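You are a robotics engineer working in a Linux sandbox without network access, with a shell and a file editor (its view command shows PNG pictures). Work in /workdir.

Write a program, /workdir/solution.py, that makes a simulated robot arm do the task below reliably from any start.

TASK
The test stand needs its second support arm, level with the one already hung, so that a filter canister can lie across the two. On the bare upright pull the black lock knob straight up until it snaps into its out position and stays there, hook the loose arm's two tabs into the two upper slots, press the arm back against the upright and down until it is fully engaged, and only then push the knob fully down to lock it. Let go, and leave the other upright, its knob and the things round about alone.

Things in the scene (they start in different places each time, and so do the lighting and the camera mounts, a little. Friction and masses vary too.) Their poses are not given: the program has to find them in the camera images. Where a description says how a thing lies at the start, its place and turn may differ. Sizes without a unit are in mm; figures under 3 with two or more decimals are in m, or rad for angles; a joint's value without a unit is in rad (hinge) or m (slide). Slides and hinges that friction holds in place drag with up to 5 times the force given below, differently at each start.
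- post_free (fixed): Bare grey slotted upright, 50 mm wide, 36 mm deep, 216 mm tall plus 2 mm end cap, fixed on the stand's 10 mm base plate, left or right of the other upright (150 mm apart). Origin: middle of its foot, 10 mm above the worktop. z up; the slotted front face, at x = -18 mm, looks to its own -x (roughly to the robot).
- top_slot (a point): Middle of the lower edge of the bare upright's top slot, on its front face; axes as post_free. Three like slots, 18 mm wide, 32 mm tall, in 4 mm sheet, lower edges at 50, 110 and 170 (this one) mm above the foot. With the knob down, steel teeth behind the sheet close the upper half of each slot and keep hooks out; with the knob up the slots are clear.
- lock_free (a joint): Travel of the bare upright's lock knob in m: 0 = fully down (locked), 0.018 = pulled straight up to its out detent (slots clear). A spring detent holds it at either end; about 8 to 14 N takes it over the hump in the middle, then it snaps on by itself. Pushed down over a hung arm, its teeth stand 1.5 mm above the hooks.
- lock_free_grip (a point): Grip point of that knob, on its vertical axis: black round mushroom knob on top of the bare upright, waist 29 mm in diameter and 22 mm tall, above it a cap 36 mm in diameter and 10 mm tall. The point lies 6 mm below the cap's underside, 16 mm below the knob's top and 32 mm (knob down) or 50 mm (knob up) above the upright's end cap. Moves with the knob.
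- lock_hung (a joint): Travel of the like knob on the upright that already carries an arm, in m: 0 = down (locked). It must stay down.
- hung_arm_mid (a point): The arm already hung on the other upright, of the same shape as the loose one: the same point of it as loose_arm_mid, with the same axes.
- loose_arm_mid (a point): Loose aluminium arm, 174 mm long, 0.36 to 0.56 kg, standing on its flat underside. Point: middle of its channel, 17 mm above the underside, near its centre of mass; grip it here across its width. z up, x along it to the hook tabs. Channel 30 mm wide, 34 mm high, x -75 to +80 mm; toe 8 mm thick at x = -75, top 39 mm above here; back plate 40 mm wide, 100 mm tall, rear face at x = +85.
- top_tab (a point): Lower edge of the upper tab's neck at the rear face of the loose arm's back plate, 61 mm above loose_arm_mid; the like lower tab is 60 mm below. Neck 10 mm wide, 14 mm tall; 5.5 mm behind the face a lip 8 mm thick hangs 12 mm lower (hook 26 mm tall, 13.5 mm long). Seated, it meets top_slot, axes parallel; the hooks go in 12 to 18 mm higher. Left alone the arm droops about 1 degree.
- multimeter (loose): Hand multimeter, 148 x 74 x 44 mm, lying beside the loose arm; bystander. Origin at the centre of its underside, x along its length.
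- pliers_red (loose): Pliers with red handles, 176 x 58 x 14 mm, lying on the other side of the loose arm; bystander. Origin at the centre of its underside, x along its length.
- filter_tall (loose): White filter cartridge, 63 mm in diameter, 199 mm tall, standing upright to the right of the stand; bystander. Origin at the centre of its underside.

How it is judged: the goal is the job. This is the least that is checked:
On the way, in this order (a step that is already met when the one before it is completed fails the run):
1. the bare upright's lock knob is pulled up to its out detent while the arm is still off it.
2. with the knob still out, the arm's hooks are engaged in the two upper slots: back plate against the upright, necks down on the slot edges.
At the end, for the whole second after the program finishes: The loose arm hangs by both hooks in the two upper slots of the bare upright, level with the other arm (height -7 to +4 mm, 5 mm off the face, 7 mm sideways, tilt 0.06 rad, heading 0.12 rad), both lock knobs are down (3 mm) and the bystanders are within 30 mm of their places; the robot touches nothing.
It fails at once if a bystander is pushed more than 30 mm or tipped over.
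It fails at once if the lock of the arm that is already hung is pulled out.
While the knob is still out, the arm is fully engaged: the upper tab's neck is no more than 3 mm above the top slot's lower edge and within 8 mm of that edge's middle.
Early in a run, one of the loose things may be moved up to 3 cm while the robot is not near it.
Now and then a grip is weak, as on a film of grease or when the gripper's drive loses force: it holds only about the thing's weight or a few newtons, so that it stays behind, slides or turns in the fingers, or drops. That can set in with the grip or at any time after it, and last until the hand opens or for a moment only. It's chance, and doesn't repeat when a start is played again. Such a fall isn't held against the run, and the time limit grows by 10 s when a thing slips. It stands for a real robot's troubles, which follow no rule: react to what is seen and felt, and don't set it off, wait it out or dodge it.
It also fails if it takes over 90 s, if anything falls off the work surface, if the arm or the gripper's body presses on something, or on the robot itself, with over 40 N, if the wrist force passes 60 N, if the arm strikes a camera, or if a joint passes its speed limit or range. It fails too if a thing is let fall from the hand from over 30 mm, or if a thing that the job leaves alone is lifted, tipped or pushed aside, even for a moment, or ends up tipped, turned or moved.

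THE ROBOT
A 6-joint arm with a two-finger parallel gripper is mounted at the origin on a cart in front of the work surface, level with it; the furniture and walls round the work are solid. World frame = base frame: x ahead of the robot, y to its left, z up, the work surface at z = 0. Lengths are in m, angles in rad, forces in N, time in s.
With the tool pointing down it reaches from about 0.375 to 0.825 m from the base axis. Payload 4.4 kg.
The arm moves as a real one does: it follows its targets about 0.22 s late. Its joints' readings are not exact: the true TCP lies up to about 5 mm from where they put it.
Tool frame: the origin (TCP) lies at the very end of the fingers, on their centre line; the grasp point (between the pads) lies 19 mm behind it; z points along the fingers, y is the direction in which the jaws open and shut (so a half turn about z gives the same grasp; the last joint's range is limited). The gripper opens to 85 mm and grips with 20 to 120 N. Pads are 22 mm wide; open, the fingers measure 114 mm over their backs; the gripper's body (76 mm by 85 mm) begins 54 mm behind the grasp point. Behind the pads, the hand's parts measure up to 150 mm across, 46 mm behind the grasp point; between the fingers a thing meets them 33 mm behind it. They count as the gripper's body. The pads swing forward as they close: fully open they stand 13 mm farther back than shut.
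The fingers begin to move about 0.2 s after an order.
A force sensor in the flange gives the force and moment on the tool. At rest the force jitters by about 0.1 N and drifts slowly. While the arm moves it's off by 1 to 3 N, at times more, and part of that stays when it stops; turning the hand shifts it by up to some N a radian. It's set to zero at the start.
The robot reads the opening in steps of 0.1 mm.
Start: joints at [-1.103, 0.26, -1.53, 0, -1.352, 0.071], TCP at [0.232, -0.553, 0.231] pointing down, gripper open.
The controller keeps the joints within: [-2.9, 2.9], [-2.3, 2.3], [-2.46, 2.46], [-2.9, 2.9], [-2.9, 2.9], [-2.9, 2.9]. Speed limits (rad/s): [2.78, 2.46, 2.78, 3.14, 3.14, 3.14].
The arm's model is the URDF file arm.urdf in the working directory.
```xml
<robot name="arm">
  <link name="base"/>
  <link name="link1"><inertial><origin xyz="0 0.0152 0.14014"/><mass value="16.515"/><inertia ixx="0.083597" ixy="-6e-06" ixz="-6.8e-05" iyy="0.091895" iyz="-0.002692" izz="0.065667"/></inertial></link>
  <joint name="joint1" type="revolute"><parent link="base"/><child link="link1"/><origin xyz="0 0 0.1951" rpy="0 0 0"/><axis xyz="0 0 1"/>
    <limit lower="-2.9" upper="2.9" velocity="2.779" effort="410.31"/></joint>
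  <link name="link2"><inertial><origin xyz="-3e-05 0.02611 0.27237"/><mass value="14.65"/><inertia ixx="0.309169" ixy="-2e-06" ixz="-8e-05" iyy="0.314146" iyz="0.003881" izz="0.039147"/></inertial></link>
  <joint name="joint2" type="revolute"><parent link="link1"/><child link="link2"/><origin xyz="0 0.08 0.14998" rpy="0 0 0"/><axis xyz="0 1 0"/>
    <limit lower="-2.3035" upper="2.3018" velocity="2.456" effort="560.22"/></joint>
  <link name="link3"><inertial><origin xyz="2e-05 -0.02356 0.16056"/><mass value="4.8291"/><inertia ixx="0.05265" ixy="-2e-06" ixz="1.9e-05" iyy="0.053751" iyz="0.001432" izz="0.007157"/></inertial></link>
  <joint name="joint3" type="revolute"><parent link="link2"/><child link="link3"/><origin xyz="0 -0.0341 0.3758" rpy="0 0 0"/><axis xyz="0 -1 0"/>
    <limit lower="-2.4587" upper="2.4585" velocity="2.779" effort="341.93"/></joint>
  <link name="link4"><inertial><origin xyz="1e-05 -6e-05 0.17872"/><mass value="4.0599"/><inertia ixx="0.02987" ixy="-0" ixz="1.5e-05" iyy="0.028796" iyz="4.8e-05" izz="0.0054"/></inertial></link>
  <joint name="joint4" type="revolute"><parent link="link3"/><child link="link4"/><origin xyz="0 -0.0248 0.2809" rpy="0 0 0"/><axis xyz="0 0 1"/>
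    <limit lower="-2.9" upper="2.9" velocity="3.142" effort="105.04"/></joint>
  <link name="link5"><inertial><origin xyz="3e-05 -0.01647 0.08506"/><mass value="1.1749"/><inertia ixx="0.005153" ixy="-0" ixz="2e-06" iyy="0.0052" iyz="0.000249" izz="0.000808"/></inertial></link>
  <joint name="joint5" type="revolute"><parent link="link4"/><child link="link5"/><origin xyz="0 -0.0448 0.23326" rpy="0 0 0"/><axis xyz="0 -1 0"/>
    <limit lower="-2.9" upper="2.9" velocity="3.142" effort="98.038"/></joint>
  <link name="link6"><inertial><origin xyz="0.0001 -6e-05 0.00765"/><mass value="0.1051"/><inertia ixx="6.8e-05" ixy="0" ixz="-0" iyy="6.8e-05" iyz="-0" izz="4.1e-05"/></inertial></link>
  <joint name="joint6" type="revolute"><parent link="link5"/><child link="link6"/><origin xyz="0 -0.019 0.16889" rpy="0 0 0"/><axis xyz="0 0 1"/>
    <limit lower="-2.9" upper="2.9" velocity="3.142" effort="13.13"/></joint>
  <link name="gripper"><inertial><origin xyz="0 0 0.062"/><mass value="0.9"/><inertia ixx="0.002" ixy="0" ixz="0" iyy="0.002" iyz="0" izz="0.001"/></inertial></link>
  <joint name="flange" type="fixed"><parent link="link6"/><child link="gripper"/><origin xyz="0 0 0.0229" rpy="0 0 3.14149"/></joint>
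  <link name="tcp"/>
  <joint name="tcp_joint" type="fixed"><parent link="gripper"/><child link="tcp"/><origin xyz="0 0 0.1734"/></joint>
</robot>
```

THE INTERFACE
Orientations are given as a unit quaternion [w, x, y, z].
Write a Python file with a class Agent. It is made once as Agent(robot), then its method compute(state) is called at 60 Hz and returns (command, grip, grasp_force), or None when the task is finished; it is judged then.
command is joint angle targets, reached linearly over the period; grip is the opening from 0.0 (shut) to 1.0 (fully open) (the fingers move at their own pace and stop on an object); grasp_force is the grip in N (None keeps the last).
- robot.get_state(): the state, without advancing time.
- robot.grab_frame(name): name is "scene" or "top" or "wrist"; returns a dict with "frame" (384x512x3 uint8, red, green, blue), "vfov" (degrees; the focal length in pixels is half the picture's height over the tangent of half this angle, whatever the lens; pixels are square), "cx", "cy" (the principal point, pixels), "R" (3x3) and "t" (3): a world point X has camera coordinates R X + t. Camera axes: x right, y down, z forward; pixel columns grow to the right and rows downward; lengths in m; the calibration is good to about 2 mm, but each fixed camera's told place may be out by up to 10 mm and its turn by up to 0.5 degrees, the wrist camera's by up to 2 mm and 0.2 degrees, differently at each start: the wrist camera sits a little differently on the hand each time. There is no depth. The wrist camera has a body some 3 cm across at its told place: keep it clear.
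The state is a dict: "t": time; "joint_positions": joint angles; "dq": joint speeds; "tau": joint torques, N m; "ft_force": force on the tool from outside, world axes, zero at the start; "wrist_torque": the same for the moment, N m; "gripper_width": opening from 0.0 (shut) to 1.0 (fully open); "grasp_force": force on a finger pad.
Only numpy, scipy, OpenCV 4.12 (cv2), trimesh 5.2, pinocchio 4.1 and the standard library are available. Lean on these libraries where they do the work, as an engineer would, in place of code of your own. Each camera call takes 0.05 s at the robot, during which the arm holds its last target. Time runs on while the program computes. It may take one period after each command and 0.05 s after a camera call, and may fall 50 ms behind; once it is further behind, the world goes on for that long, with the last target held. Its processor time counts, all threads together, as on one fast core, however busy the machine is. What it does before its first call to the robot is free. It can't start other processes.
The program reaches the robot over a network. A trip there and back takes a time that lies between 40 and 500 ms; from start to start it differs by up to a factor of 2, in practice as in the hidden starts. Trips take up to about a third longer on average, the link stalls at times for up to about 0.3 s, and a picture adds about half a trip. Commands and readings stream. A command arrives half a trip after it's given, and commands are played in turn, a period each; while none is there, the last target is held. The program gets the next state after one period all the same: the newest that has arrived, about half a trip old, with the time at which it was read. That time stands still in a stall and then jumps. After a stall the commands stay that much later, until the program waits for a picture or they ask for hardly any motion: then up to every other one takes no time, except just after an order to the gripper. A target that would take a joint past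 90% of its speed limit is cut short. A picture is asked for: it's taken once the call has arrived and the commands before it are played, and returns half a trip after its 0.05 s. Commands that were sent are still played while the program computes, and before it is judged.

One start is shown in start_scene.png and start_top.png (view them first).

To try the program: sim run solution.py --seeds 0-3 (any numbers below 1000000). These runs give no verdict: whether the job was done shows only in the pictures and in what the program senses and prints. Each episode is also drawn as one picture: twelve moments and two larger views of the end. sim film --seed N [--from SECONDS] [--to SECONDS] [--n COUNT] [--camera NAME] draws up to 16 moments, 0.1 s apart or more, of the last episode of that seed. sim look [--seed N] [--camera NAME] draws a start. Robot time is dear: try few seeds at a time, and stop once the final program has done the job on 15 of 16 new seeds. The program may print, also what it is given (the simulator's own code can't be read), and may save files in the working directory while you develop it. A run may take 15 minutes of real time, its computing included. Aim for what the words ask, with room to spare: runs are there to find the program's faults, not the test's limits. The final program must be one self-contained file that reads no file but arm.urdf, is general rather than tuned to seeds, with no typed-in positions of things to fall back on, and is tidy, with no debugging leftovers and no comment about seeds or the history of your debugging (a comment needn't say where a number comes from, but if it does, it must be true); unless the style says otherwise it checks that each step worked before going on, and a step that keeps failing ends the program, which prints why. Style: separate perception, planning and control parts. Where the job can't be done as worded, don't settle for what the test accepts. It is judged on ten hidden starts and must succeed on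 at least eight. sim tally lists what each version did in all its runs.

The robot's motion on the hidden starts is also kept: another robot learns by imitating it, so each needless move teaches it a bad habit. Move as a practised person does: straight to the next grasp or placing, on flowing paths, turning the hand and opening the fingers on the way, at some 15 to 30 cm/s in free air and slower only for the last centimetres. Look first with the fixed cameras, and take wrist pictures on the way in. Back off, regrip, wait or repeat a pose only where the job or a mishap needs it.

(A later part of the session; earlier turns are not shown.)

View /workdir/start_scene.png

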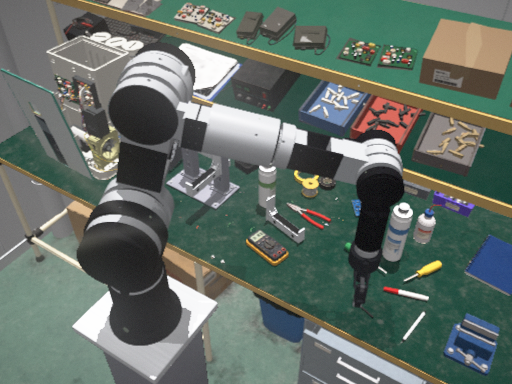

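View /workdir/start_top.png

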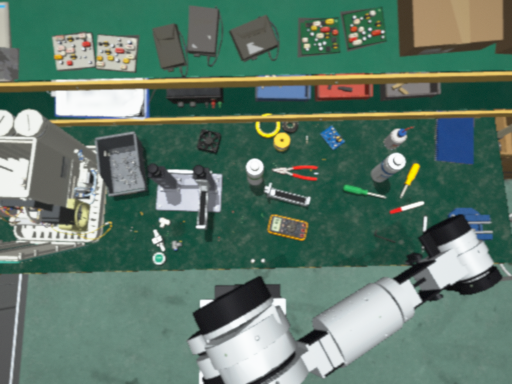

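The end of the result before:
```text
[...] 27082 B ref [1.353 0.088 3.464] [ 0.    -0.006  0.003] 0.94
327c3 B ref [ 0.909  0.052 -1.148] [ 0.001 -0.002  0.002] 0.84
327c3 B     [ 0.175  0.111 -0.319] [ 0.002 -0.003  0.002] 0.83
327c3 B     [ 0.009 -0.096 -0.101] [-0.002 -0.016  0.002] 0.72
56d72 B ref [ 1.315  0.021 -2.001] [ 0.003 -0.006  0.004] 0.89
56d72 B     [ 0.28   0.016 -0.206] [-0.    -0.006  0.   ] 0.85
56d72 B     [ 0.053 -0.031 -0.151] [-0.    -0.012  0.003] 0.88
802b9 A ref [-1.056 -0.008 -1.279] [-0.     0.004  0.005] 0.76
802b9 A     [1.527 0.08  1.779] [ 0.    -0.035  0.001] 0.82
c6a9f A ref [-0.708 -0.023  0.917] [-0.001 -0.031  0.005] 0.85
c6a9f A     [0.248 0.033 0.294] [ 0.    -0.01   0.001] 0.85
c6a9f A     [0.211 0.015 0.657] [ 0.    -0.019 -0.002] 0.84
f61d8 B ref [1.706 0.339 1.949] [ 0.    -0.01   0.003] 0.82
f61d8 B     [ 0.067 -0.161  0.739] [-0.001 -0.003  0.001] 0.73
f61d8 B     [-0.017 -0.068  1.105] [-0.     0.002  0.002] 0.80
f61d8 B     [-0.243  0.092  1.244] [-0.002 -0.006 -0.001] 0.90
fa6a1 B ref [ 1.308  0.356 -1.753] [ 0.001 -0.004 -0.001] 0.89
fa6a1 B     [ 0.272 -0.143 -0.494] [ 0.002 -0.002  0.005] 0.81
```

```bash
cd /workdir && cat -n solution.py | sed -n 1,560p
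```

```bash
cd /workdir && cat -n solution.py | sed -n 561,830p
```

```bash
cd /workdir && cat -n solution.py | sed -n 831,1300p; cat dev/rec.py; cat dev/show.py dev/j.py
```

```text
     1	"""Hang the loose support arm on the test stand's bare upright and lock it.
     2	
     3	Parts: geometry of the things, perception (edge models fitted to camera pictures), planning
     4	(grasp choice and blended, collision-checked paths), control (command stream and guarded moves)
     5	and the job that ties them together.
     6	"""
     7	import itertools
     8	import os
     9	from collections import deque, namedtuple
    10	
    11	import cv2
    12	import numpy as np
    13	import pinocchio as pin
    14	from scipy.spatial import ConvexHull
    15	
    16	cv2.setNumThreads(1)
    17	
    18	PERIOD = 1 / 60
    19	MM = 0.001
    20	
    21	
    22	class Failure(Exception):
    23	    """The job cannot go on; the message says why."""
    24	
    25	
    26	def placed(x=0.0, y=0.0, z=0.0, yaw=0.0, pitch=0.0, roll=0.0):
    27	    return pin.SE3(pin.rpy.rpyToMatrix(roll, pitch, yaw), np.array([x, y, z], float))
    28	
    29	
    30	def apply(pose, points):
    31	    return points @ pose.rotation.T + pose.translation
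    32	
    33	
    34	def heading(pose):
    35	    return np.arctan2(pose.rotation[1, 0], pose.rotation[0, 0])
    36	
    37	
    38	def wrap(angle):
    39	    return (angle + np.pi) % (2 * np.pi) - np.pi
    40	
    41	
    42	# ---------------------------------------------------------------------------------------------
    43	# Geometry. Solids are given in mm. The stand's frame lies on the worktop midway between the
    44	# uprights, x into their front faces; the arm's frame is loose_arm_mid.
    45	# ---------------------------------------------------------------------------------------------
    46	
    47	MAT, ALU, BLACK, STEEL, PLATE = range(5)
    48	COLOURS = np.array([[40, 95], [205, 205], [45, 43], [105, 110], [190, 200]], float)  # red, green
    49	
    50	POST_OFFSET = 75 * MM
    51	KNOB_TOP = 276 * MM
    52	KNOB_TRAVEL = 18 * MM
    53	ARM_MID_HEIGHT = 17 * MM
    54	HOOK_LENGTH = 13.5 * MM
    55	HOOK_LIFT = 15 * MM
    56	
    57	
    58	def box(x, y, z):
    59	    return np.array(list(itertools.product(x, y, z)), float) * MM
    60	
    61	
    62	def drum(y, radius, z):
    63	    angles = np.linspace(0, 2 * np.pi, 16, endpoint=False)
    64	    return np.array([(radius * np.cos(a), y + radius * np.sin(a), h) for a in angles for h in z]) * MM
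    65	
    66	
    67	def seat(side):
    68	    """Pose of an arm hanging on the left (+1) or right (-1) upright, in the stand's frame."""
    69	    return placed(-103 * MM, side * POST_OFFSET, 119 * MM)
    70	
    71	
    72	def arm_solids():
    73	    toe = np.vstack([box((-75.6, -68.2), (-14.8, 14.8), (-17, 38.6)), box((-74, -69.8), (-13.2, 13.2), (40.2,))])
    74	    solids = [(box((-75, 80), (-15, 15), (-17, 16)), ALU), (toe, ALU),
    75	              (box((80, 85), (-20, 20), (-17, 83)), ALU),
    76	              (box((-65.3, 58.8), (-11.7, 11.7), (16, 17.3)), BLACK)]
    77	    for z in (1, 61):
    78	        solids += [(box((85, 90.5), (-5, 5), (z, z + 14)), ALU),
    79	                   (box((90.5, 98.5), (-5, 5), (z - 12, z + 14)), ALU)]
    80	    for faces in ((-15, -12), (12, 15)):
    81	        gusset = [(x, y, z) for x, z in ((60, 16), (80, 16), (80, 38)) for y in faces]
    82	        solids.append((np.array(gusset) * MM, ALU))
    83	    return solids
    84	
    85	
    86	def post_solids(side, travel):
    87	    y, up = side * POST_OFFSET / MM, travel / MM
    88	    return [(box((-18, 18), (y - 25, y + 25), (14, 226)), STEEL),
    89	            (box((-20, 20), (y - 27, y + 27), (226, 228)), BLACK),
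    90	            (drum(y, 14.5, (244 + up, 266 + up)), BLACK),
    91	            (drum(y, 17.7, (266 + up, 273 + up)), BLACK)]
    92	
    93	
    94	def stand_solids(bare_side, travel):
    95	    return [(box((-99, 49), (-124.5, 124.5), (0, 10)), PLATE),
    96	            (box((18, 28.5), (-100, 100), (118, 144.5)), ALU),
    97	            *post_solids(bare_side, travel), *post_solids(-bare_side, 0),
    98	            *[(apply(seat(-bare_side), corners), material) for corners, material in arm_solids()]]
    99	
   100	
   101	def pad_solids():
   102	    """The inner faces of the fully open finger pads, in the hand's frame."""
   103	    return [(box((-11, 11), (42.5 * side, 43 * side), (-25, 6)), BLACK) for side in (1, -1)]
   104	
   105	
   106	def filter_solids():
   107	    return [(drum(0, 31.5, (0, 183)), ALU)]
   108	
   109	
   110	# ---------------------------------------------------------------------------------------------
   111	# Perception
   112	# ---------------------------------------------------------------------------------------------
   113	
   114	Outline = namedtuple("Outline", "pixels normals contrast motion outer length tolerance")
   115	Fit = namedtuple("Fit", "pose quality count")
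   116	
   117	
   118	class Model:
   119	    """A thing made of convex solids, with points sampled along their edges (up to x = `cutoff`)."""
   120	
   121	    def __init__(self, solids, spacing, cutoff=np.inf):
   122	        planes, points, tangents, flanks = [], [], [], []
   123	        for corners, _ in solids:
   124	            hull = ConvexHull(corners)
   125	            planes.append(np.unique(hull.equations.round(6), axis=0))
   126	            for face, corner in np.ndindex(hull.neighbors.shape):
   127	                other = hull.neighbors[face, corner]
   128	                normals = hull.equations[[face, other], :3]
   129	                if other < face or normals[0] @ normals[1] > 0.999:
   130	                    continue
   131	                a, b = corners[np.delete(hull.simplices[face], corner)]
   132	                length = np.linalg.norm(b - a)
   133	                count = max(1, round(length / spacing))
   134	                points += [a + (b - a) * (k + 0.5) / count for k in range(count)]
   135	                tangents += [(b - a) / length] * count
   136	                flanks += [normals] * count
   137	        self.first_planes = np.cumsum([0] + [len(p) for p in planes[:-1]])
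   138	        self.planes = np.vstack(planes).astype(np.float32)
   139	        self.materials = np.array([material for _, material in solids])
   140	        used = np.array(points)[:, 0] < cutoff
   141	        self.points, self.tangents, self.flanks = (np.array(a)[used] for a in (points, tangents, flanks))
   142	
   143	    def cast(self, eye, rays):
   144	        """Depth (in ray lengths) and material of what each ray hits first."""
   145	        slope = self.planes[:, :3] @ rays.T.astype(np.float32) + np.float32(1e-12)
   146	        depth = -(self.planes @ np.float32([*eye, 1]))[:, None] / slope
   147	        spans = zip(np.split(np.where(slope < 0, depth, 0), self.first_planes[1:]),
   148	                    np.split(np.where(slope < 0, np.inf, depth), self.first_planes[1:]))
   149	        enter, leave = np.array([(a.max(0), b.min(0)) for a, b in spans]).transpose(1, 0, 2)
   150	        enter[enter > leave] = np.inf
   151	        nearest = enter.min(0)
   152	        return nearest, np.where(np.isfinite(nearest), self.materials[enter.argmin(0)], MAT)
   153	
   154	    def outline(self, view, pose):
   155	        """The visible edge points that part two unlike materials, as they should appear in a view."""
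   156	        to_camera = view.from_world * pose
   157	        eye = to_camera.inverse().translation
   158	        facing = np.einsum("nfi,ni->nf", self.flanks, self.points - eye)
   159	        local = apply(to_camera, self.points)
   160	        rim = (facing[:, 0] * facing[:, 1] < 0) & (local[:, 2] > 0.03) & view.sees(view.project(local))
   161	        points, local = self.points[rim], local[rim]
   162	        rays = points - eye
   163	        across = np.cross(rays, self.tangents[rim])
   164	        length = np.linalg.norm(across, axis=1) / np.linalg.norm(rays, axis=1)
   165	        across /= np.linalg.norm(across, axis=1, keepdims=True) + 1e-12
   166	        aside = across * 0.7 * local[:, 2:] / view.focal
   167	        depth, material = (a.reshape(3, -1) for a in self.cast(eye, np.vstack([rays, rays + aside, rays - aside])))
   168	        contrast = COLOURS[material[1]] - COLOURS[material[2]]
   169	        strength = np.linalg.norm(contrast, axis=1, keepdims=True)
   170	        keep = ((1 - depth[0]) * local[:, 2] < 0.7 * MM) & (strength[:, 0] > 40)
   171	
   172	        points, local = points[keep], local[keep]
   173	        normals = (across[keep] @ to_camera.rotation.T)[:, :2]
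   174	        normals /= np.linalg.norm(normals, axis=1, keepdims=True) + 1e-12
   175	        slide = to_camera.rotation[:2] - (local[:, :2] / local[:, 2:])[:, :, None] * to_camera.rotation[2]
   176	        slide *= view.focal / local[:, 2, None, None]
   177	        motion = np.concatenate([slide, np.cross(points[:, None], slide)], axis=2)
   178	        return Outline(view.project(local), normals, contrast[keep] / strength[keep], motion,
   179	                       (material[1:, keep] == MAT).any(0), length[keep], np.maximum(0.9, 0.55 * MM * view.focal / local[:, 2]))
   180	
   181	
   182	class View:
   183	    """A camera picture with its calibration; `hidden` lists pixel polygons to be ignored."""
   184	
   185	    def __init__(self, shot, hidden=()):
   186	        self.rgb = shot["frame"]
   187	        height, width = self.rgb.shape[:2]
   188	        self.focal = height / 2 / np.tan(np.radians(shot["vfov"]) / 2)
   189	        self.centre = np.array([shot["cx"], shot["cy"]])
   190	        self.from_world = pin.SE3(np.array(shot["R"], float), np.array(shot["t"], float))
   191	        self.image = self.rgb[..., :2].astype(np.float32)
   192	        self.usable = np.pad(np.ones((height - 8, width - 8), np.uint8), 4)
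   193	        for polygon in hidden:
   194	            cv2.fillPoly(self.usable, [np.int32(polygon)], 0)
   195	        self._gradients = {}
   196	
   197	    def project(self, local):
   198	        return self.centre + self.focal * local[..., :2] / np.maximum(local[..., 2:], 1e-3)
   199	
   200	    def on_plane(self, pixel, z):
   201	        """The world point at height z that a pixel shows."""
   202	        to_world = self.from_world.inverse()
   203	        ray = to_world.rotation @ np.append((pixel - self.centre) / self.focal, 1)
   204	        return to_world.translation + ray * (z - to_world.translation[2]) / ray[2]
   205	
   206	    def sees(self, pixels):
   207	        height, width = self.usable.shape
   208	        return self.usable[np.clip(pixels[:, 1], 0, height - 1).astype(int),
   209	                           np.clip(pixels[:, 0], 0, width - 1).astype(int)] > 0
   210	
   211	    def gradients(self, blur):
   212	        if blur not in self._gradients:
   213	            smooth = cv2.GaussianBlur(self.image, (0, 0), blur)
   214	            self._gradients[blur] = cv2.merge([cv2.Sobel(smooth, -1, dx, 1 - dx, scale=blur / 8) for dx in (1, 0)])
   215	        return self._gradients[blur]
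   216	
   217	    def edge_offsets(self, outline, reach, any_background):
   218	        """For each outline point: pixels along its normal to the matching edge, and whether there is one."""
   219	        steps = np.arange(-reach - 1, reach + 1.1, 0.5)
   220	        grid = outline.pixels[:, None] + steps[:, None] * outline.normals[:, None]
   221	        colours = cv2.remap(self.image, np.float32(grid), None, cv2.INTER_LINEAR, borderMode=cv2.BORDER_REPLICATE)
   222	        profile = np.einsum("nsc,nc->ns", colours, outline.contrast)
   223	        rise, steps = profile[:, 3:] - profile[:, :-3], (steps[3:] + steps[:-3]) / 2
   224	        if any_background:
   225	            rise = np.where(outline.outer[:, None], np.maximum(rise, -0.5 * rise), rise)
   226	        best = (rise * np.exp(-0.5 * (steps / reach) ** 2)).argmax(1)
   227	        inner = np.clip(best, 1, len(steps) - 2)
   228	        before, peak, after = (rise[np.arange(len(rise)), inner + k] for k in (-1, 0, 1))
   229	        fraction = np.clip(0.5 * (before - after) / np.minimum(before - 2 * peak + after, -1e-6), -1, 1)
   230	        bloom = 0.35 * np.sign(outline.contrast.sum(1)) * np.clip(peak / 100, 0, 1)  # bright faces look larger
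   231	        return steps[inner] + 0.5 * fraction + bloom, (best == inner) & (peak > 8)
   232	
   233	
   234	def twists(**axes):
   235	    """All combinations of small motions; each keyword is an axis with (half range, step)."""
   236	    names = ("x", "y", "z", "roll", "pitch", "yaw")
   237	    spans = [axes.get(name, (0, 1)) for name in names]
   238	    values = [step * np.arange(-round(half / step), round(half / step) + 1) for half, step in spans]
   239	    return np.float32(np.stack(np.meshgrid(*values), -1).reshape(-1, 6))
   240	
   241	
   242	def scan(model, view, guess, shifts, blur):
   243	    """Try the guess with each small motion; return the best match's score and pose."""
   244	    outline = model.outline(view, guess)
   245	    if len(outline.pixels) < 12:
   246	        return 0.0, guess
   247	    pixels, normals, contrast, motion = (np.float32(a[::1 + len(a) // 120]) for a in outline[:4])
   248	    where = (shifts @ motion.reshape(-1, 6).T).reshape(len(shifts), -1, 2) + pixels
   249	    gradient = cv2.remap(view.gradients(blur), where, None, cv2.INTER_NEAREST)
   250	    weights = (normals[:, :, None] * contrast[:, None]).reshape(-1, 4)
   251	    scores = np.tanh(np.einsum("knc,nc->kn", gradient, weights) / 10).mean(1)
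   252	    shift = np.float64(shifts[scores.argmax()])
   253	    return scores.max(), guess * pin.SE3(pin.exp3(shift[3:]), shift[:3])
   254	
   255	
   256	def refine(model, view, guess, spread, reaches, any_background=False):
   257	    """Robust least-squares fit of the outline; `spread` is the trust in the guess, axis by axis."""
   258	    pose = guess
   259	    stiffness = 1 / np.square(spread)
   260	    for reach in reaches:
   261	        outline = model.outline(view, pose)
   262	        if len(outline.pixels) < 12:
   263	            return Fit(guess, 0.0, 0)
   264	        offsets, found = view.edge_offsets(outline, reach, any_background)
   265	        jacobian = np.einsum("na,nak->nk", outline.normals, outline.motion)
   266	        pull = stiffness * pin.log6(guess.actInv(pose)).vector
   267	        step = np.zeros(6)
   268	        for _ in range(5):
   269	            misfit = (offsets - jacobian @ step) / (outline.tolerance * reach / 2.7)
   270	            weights = found * outline.length / (1 + misfit ** 2) ** 2
   271	            step = np.linalg.solve(jacobian.T @ (weights[:, None] * jacobian) + np.diag(stiffness),
   272	                                   jacobian.T @ (weights * offsets) - pull)
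   273	        pose = pose * pin.exp6(step)
   274	    agree = found & (np.abs(offsets - jacobian @ step) < outline.tolerance)
   275	    return Fit(pose, np.average(agree, weights=outline.length), len(offsets))
   276	
   277	
   278	def grey_blobs(view, thickness, areas, z):
< truncated lines 279-302 >
...), (right + 50, 234), (right - 1, 234), (right - 1, 384), (512, 384)],
   303	            [(0, 325), (512, 325), (512, 384), (0, 384)]]
   304	
   305	
   306	class Perception:
   307	    """Keeps the estimates of the stand, the loose arm and the tall bystanders."""
   308	
   309	    ON_TABLE = np.array([0.02, 0.02, 1e-4, 1e-4, 1e-4, 0.2])
   310	    NEAR_TABLE = np.array([0.02, 0.02, 0.004, 0.003, 0.003, 0.1])
   311	    GOOD = 0.6
   312	
   313	    def __init__(self):
   314	        self.stand_models = {(side, travel): Model(stand_solids(side, travel), 7 * MM)
   315	                             for side in (1, -1) for travel in (0, KNOB_TRAVEL)}
   316	        self.arm_model = Model(arm_solids(), 3 * MM)
   317	        self.filter_model = Model(filter_solids(), 10 * MM)
   318	        self.stand = self.side = self.arm = None
   319	        self.worktop, self.arm_has_fallen = None, False
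   320	        self.knob_model = Model([(drum(0, 17.7, (266, 273)), BLACK)], MM, -5 * MM)
   321	        self.pad_model = Model(pad_solids(), MM)
   322	        self.mount, self.mount_error = None, 0.0
   323	        self.filters = []
   324	
   325	    def calibrate_wrist(self, shot, hand):
   326	        """From a picture at rest with open fingers: where the camera sits on the hand, sideways error included."""
   327	        view = View(shot)
   328	        self.mount = view.from_world * hand
   329	        fit = refine(self.pad_model, view, hand, np.array([2 * MM, 2 * MM, 2 * MM, 1e-4, 1e-4, 1e-4]), (7, 5, 3, 2))
   330	        print('PADS', hand.actInv(fit.pose).translation * 1000, fit.quality)
   331	        if fit.quality > 0.4:
   332	            self.mount_error = np.clip(hand.actInv(fit.pose).translation[1], -3 * MM, 3 * MM)
   333	
   334	    def wrist_view(self, shot, opening):
   335	        """The corrected view, and the hand's frame when it was taken."""
   336	        view = View(shot, hand_mask(opening))
   337	        hand = view.from_world.inverse() * self.mount
   338	        view.from_world = self.mount * placed(y=self.mount_error) * hand.inverse()
   339	        return view, hand
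   340	
   341	    def find_stand(self, view):
   342	        shifts = twists(x=(0.048, 0.008), y=(0.048, 0.008), yaw=(0.14, 0.07))
   343	        matches = [(*scan(self.stand_models[side, 0], view, placed(*centre[:2], 0, yaw) * placed(0.02), shifts, 1.5), side)
   344	                   for centre, _ in grey_blobs(view, 0.07, (0.015, 0.08), 0.05)
   345	                   for side in (1, -1) for yaw in (-0.35, 0, 0.35)]
   346	        matches.sort(key=lambda match: -match[0])
   347	        fits = [(refine(self.stand_models[side, 0], view, pose, self.ON_TABLE, (3, 2, 2)), side)
   348	                for _, pose, side in matches[:3]]
   349	        fit, side = max(fits, key=lambda pair: pair[0].quality, default=(None, None))
   350	        if fit is None or fit.quality < self.GOOD:
   351	            return False
   352	        self.stand, self.side = fit.pose, side
   353	        return True
   354	
   355	    def find_arm(self, view):
   356	        shifts = twists(x=(0.03, 0.005), y=(0.02, 0.004), yaw=(0.18, 0.06))
   357	        blobs = list(grey_blobs(view, 0.015, (0.002, 0.02), 0.03))
   358	        for turns in (2, 16):
   359	            guesses = [placed(*centre[:2], ARM_MID_HEIGHT, axis + 2 * np.pi * k / turns) * placed(-0.012)
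   360	                       for centre, axis in blobs for k in range(turns)]
   361	            matches = sorted((scan(self.arm_model, view, guess, shifts, 1.0) for guess in guesses), key=lambda m: -m[0])
   362	            fits = [(score, refine(self.arm_model, view, pose, self.ON_TABLE, (2, 2))) for score, pose in matches[:3]]
   363	            score, fit = max(fits, key=lambda pair: pair[0] + pair[1].quality, default=(0, None))
   364	            if score > 0.55 and fit.quality > self.GOOD:
   365	                self.arm = fit.pose
   366	                return True
   367	        return False
   368	
   369	    def find_filters(self, view):
   370	        shifts = twists(x=(0.03, 0.005), y=(0.03, 0.005))
   371	        matches = [scan(self.filter_model, view, placed(*centre[:2]), shifts, 1.0)
   372	                   for centre, _ in grey_blobs(view, 0.045, (0.002, 0.012), 0.15)]
   373	        found = [pose.translation[:2] for score, pose in matches if score > 0.82]
   374	        self.filters = found + [old for old in self.filters if all(np.linalg.norm(old - new) > 0.05 for new in found)]
   375	
   376	    def track_stand(self, view, travel):
   377	        model = self.stand_models[self.side, travel]
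   378	        shifts = twists(x=(0.024, 0.004), y=(0.024, 0.004), yaw=(0.03, 0.03))
   379	        _, pose = scan(model, view, self.stand, shifts, 2.5)
   380	        fit = refine(model, view, pose, self.NEAR_TABLE, (8, 5, 3, 2))
   381	        if fit.quality < self.GOOD or fit.count < 80:
   382	            return False
   383	        self.stand = fit.pose
   384	        return True
   385	
   386	    def knob_travel(self, view):
   387	        """How far the bare upright's knob is out, from a wrist picture above it; None if it is not seen."""
   388	        travels = np.arange(-4, 25) * MM
   389	        shifts = twists(y=(0.5 * MM, 0.5 * MM))
   390	        scores = np.array([scan(self.knob_model, view, self.stand * placed(0, self.side * POST_OFFSET, z), shifts, 1.0)[0]
   391	                           for z in travels])
   392	        weights = np.maximum(scores - 0.7 * scores.max(), 0)
   393	        return weights @ travels / weights.sum() if scores.max() > 0.3 else None
   394	
   395	    def track_arm(self, view):
   396	        """Refine the standing arm's pose in a wrist picture, trying it end for end if need be."""
   397	        flipped = self.arm * placed(0.015, yaw=np.pi)
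   398	        for guess, span in ((self.arm, 0.02), (self.arm, 0.05), (flipped, 0.04)):
   399	            shifts = twists(x=(span, 0.004), y=(span, 0.003), yaw=(4 * span, 0.04))
   400	            _, pose = scan(self.arm_model, view, guess, shifts, 2.0)
   401	            fit = refine(self.arm_model, view, pose, self.NEAR_TABLE, (6, 4, 2, 2), self.arm_has_fallen)
   402	            if fit.quality > 0.72 and fit.count > 100:
   403	                self.arm = fit.pose
   404	                return True
   405	        return False
   406	
   407	    def find_fallen_arm(self, view, near):
   408	        """Search a wrist picture round a point for the arm, on its underside or on a flank. Returns its pose or None."""
   409	        coarse = twists(x=(0.16, 0.008), y=(0.16, 0.008))
   410	        matches = []
   411	        for roll, yaw in itertools.product((0, np.pi / 2, -np.pi / 2), np.arange(0, 2 * np.pi, 0.13)):
   412	            guess = placed(*near[:2], ARM_MID_HEIGHT, yaw, 0, roll)
   413	            shifts = np.float32(np.c_[coarse[:, :3] @ placed(roll=roll).rotation, coarse[:, 3:]])
   414	            matches.append(scan(self.arm_model, view, guess, shifts, 2.5))
   415	        matches.sort(key=lambda match: -match[0])
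   416	        spread = np.array([0.01, 0.01, 0.01, 0.05, 0.05, 0.1])
   417	        fit = max((refine(self.arm_model, view, pose, spread, (8, 6, 4, 3, 2, 2), True) for _, pose in matches[:12]),
   418	                  key=lambda f: f.quality * (f.count > 100))
   419	        return fit.pose if fit.quality > 0.68 else None
   420	
   421	    def arm_near(self, view, expected):
   422	        """The arm's pose if it is at or near the expected one (slid or turned in the fingers), else None."""
   423	        spread = np.array([0.004, 0.002, 0.003, 0.004, 0.015, 0.02])
   424	        fit = refine(self.arm_model, view, expected, spread, (6, 4, 2, 2), True)
   425	        if fit.quality < 0.75:
   426	            shifts = twists(x=(0.012, 0.003), z=(0.016, 0.004), pitch=(0.15, 0.05))
   427	            _, pose = scan(self.arm_model, view, expected, shifts, 2.0)
   428	            fit = max(fit, refine(self.arm_model, view, pose, spread * (3, 1, 3, 1, 4, 1), (6, 4, 2, 2), True),
   429	                      key=lambda f: f.quality)
   430	        return fit.pose if fit.quality > self.GOOD and fit.count > 30 else None
   431	
   432	
   433	# ---------------------------------------------------------------------------------------------
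   434	# Planning. A hand pose is [x, y, z, yaw, tilt] of the grasp point: yaw is the direction of the
   435	# camera's side of the hand, tilt swings the fingers that way from straight down.
   436	# ---------------------------------------------------------------------------------------------
   437	
   438	TIP = 19 * MM
   439	FULL_OPENING = 85 * MM
   440	KNOB_TILT = 0.3
   441	UP = np.array([0, 0, 1.0, 0, 0])
   442	
   443	HAND_SPHERES = np.array([(0, 25, 6, 18), (0, -25, 6, 18), (0, 48, -46, 27), (0, -48, -46, 27), (0, 0, -90, 48),
   444	                         (0, 0, -140, 48), (0, 0, -200, 55), (79, 12, -123, 22)]) * MM
   445	ARM_SPHERES = np.array([(x, 0, 0, 23) for x in (-62, -30, 0, 30, 62)]
   446	                       + [(-70, 0, 28, 18), (84, 0, 0, 22), (84, 0, 35, 22), (84, 0, 66, 22)]) * MM
   447	
   448	
   449	def hand_rotations(poses):
   450	    cy, sy, ct, st = np.cos(poses[..., 3]), np.sin(poses[..., 3]), np.cos(poses[..., 4]), np.sin(poses[..., 4])
   451	    return np.stack([np.stack(row, -1) for row in ((cy * ct, sy, cy * st), (sy * ct, -cy, sy * st), (st, 0 * st, -ct))], -2)
   452	
   453	
   454	def hand_frame(pose):
   455	    return pin.SE3(hand_rotations(pose), pose[:3].copy())
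   456	
   457	
   458	def hand_pose(frame, pivot=np.zeros(3)):
   459	    """The hand pose nearest to a frame that keeps `pivot` (a point in the hand) in its place."""
   460	    x, y, z = frame.rotation.T
   461	    bearing = np.arctan2(frame.translation[1], frame.translation[0]) + 0.09
   462	    pose = np.array([0, 0, 0, bearing + wrap(np.arctan2(y[0], -y[1]) - bearing), np.arctan2(x[2], -z[2])])
   463	    pose[:3] = apply(frame, pivot) - hand_rotations(pose) @ pivot
   464	    return pose
   465	
   466	
   467	def hand_at(point, yaw, tilt):
   468	    return hand_pose(hand_frame(np.array([*point, yaw, tilt])))
   469	
   470	
   471	def in_jaw_plane(motion):
   472	    """The part of a motion of the arm that shut jaws allow: along it, up, and in pitch."""
   473	    return placed(motion.translation[0], 0, motion.translation[2], pitch=pin.rpy.matrixToRpy(motion.rotation)[1])
   474	
   475	
   476	def along(frame, x=0.0, y=0.0, z=0.0):
   477	    """A shift along a frame's axes, to be added to a hand pose."""
   478	    return np.append(frame.rotation @ np.array([x, y, z]), (0, 0))
   479	
   480	
   481	class Kinematics:
   482	    def __init__(self):
   483	        self.model = pin.buildModelFromUrdf(os.path.join(os.path.dirname(os.path.abspath(__file__)), "arm.urdf"))
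   484	        self.data = self.model.createData()
   485	        self.tcp = self.model.getFrameId("tcp")
   486	
   487	    def gravity(self, joints):
   488	        return pin.computeGeneralizedGravity(self.model, self.data, joints).copy()
   489	
   490	    def forward(self, joints):
   491	        pin.framesForwardKinematics(self.model, self.data, joints)
   492	        return self.data.oMf[self.tcp] * placed(z=-TIP)
   493	
   494	    def inverse(self, pose, joints, iterations=3):
   495	        goal = hand_frame(pose) * placed(z=TIP)
   496	        for _ in range(iterations):
   497	            pin.framesForwardKinematics(self.model, self.data, joints)
   498	            error = pin.log6(self.data.oMf[self.tcp].actInv(goal)).vector
   499	            jacobian = pin.computeFrameJacobian(self.model, self.data, joints, self.tcp)
   500	            step = np.linalg.solve(jacobian.T @ jacobian + 1e-6 * np.eye(6), jacobian.T @ error)
   501	            joints = joints + step / max(1, np.abs(step).max() / 0.4)
   502	        return joints
   503	
   504	    def reaches(self, pose, margin=0.03):
   505	        bearing = np.arctan2(pose[1], pose[0]) + 0.09
   506	        joints = self.inverse(pose, np.array([bearing, -0.1, -1.9, 0, -1.2, bearing - pose[3]]), 8)
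   507	        return (np.all(np.abs(joints) < self.model.upperPositionLimit - margin)
   508	                and np.linalg.norm(self.forward(joints).translation - pose[:3]) < MM)
   509	
   510	
   511	class Planner:
   512	    """Chooses hand poses and the curves between them."""
   513	
   514	    HOOKS = np.array([0.09, 0, 0.032])
   515	    STANDOFF = 45 * MM
   516	
   517	    def __init__(self, kinematics, world):
   518	        self.kinematics, self.world = kinematics, world
   519	
   520	    def knob_point(self, height):
   521	        return apply(self.world.stand, np.array([0, self.world.side * POST_OFFSET, height]))
   522	
   523	    def knob_grasp(self):
   524	        return hand_at(self.knob_point(KNOB_TOP - MM), heading(self.world.stand), KNOB_TILT)
   525	
   526	    def knob_press(self, hand):
   527	        """Shut fingertips on the lowered knob, the hand turned no more than its last joint needs."""
   528	        top = self.knob_point(KNOB_TOP)
   529	        bearing = np.arctan2(top[1], top[0]) + 0.09
   530	        pose = np.array([*top, np.clip(hand[3], bearing - 2.7, bearing + 2.7), max(hand[4], 0)])
   531	        rotation = hand_rotations(pose)
   532	        pose[:3] -= rotation[:, 2] * TIP
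   533	        pose[2] += 11 * MM * np.sin(pose[4])
   534	        return pose
   535	
   536	    @staticmethod
   537	    def holds():
   538	        """The arm's two poses in the hand: camera over the hooks' end, leaning back from the upright, or over the toe."""
   539	        return [hand_frame(np.array([7 * MM, 0, 9 * MM, 0, 0.27])).inverse(),
   540	                hand_frame(np.array([3 * MM, 0, 6 * MM, np.pi, 0])).inverse()]
   541	
   542	    def carrying(self, arm_pose, hold):
   543	        """The hand pose that puts the held arm's hooks where they are in `arm_pose`."""
   544	        return hand_pose(arm_pose * hold.inverse(), apply(hold, self.HOOKS))
   545	
   546	    def seated(self):
   547	        """Where the arm is to hang. Its height counts from the worktop as found at the pick, which cancels the robot's error."""
   548	        pose = self.world.stand * seat(self.world.side)
   549	        if self.world.worktop is not None:
   550	            pose.translation[2] = self.world.worktop + seat(self.world.side).translation[2]
   551	        return pose
   552	
   553	    def hooking(self, hold, gap=0.0, lift=HOOK_LIFT):
   554	        return self.carrying(self.seated() * placed(-gap, 0, lift), hold)
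   555	
   556	    def can_hook(self, hold, margin=0.03):
   557	        poses = np.array([self.hooking(hold, lift=0), self.hooking(hold), self.hooking(hold, self.STANDOFF)])
   558	        return all(self.kinematics.reaches(pose, margin) for pose in poses) and self.clearance(poses, None, None).min() > 5 * MM
   559	
   560	    def choose_hold(self, hand, planned=None):
```

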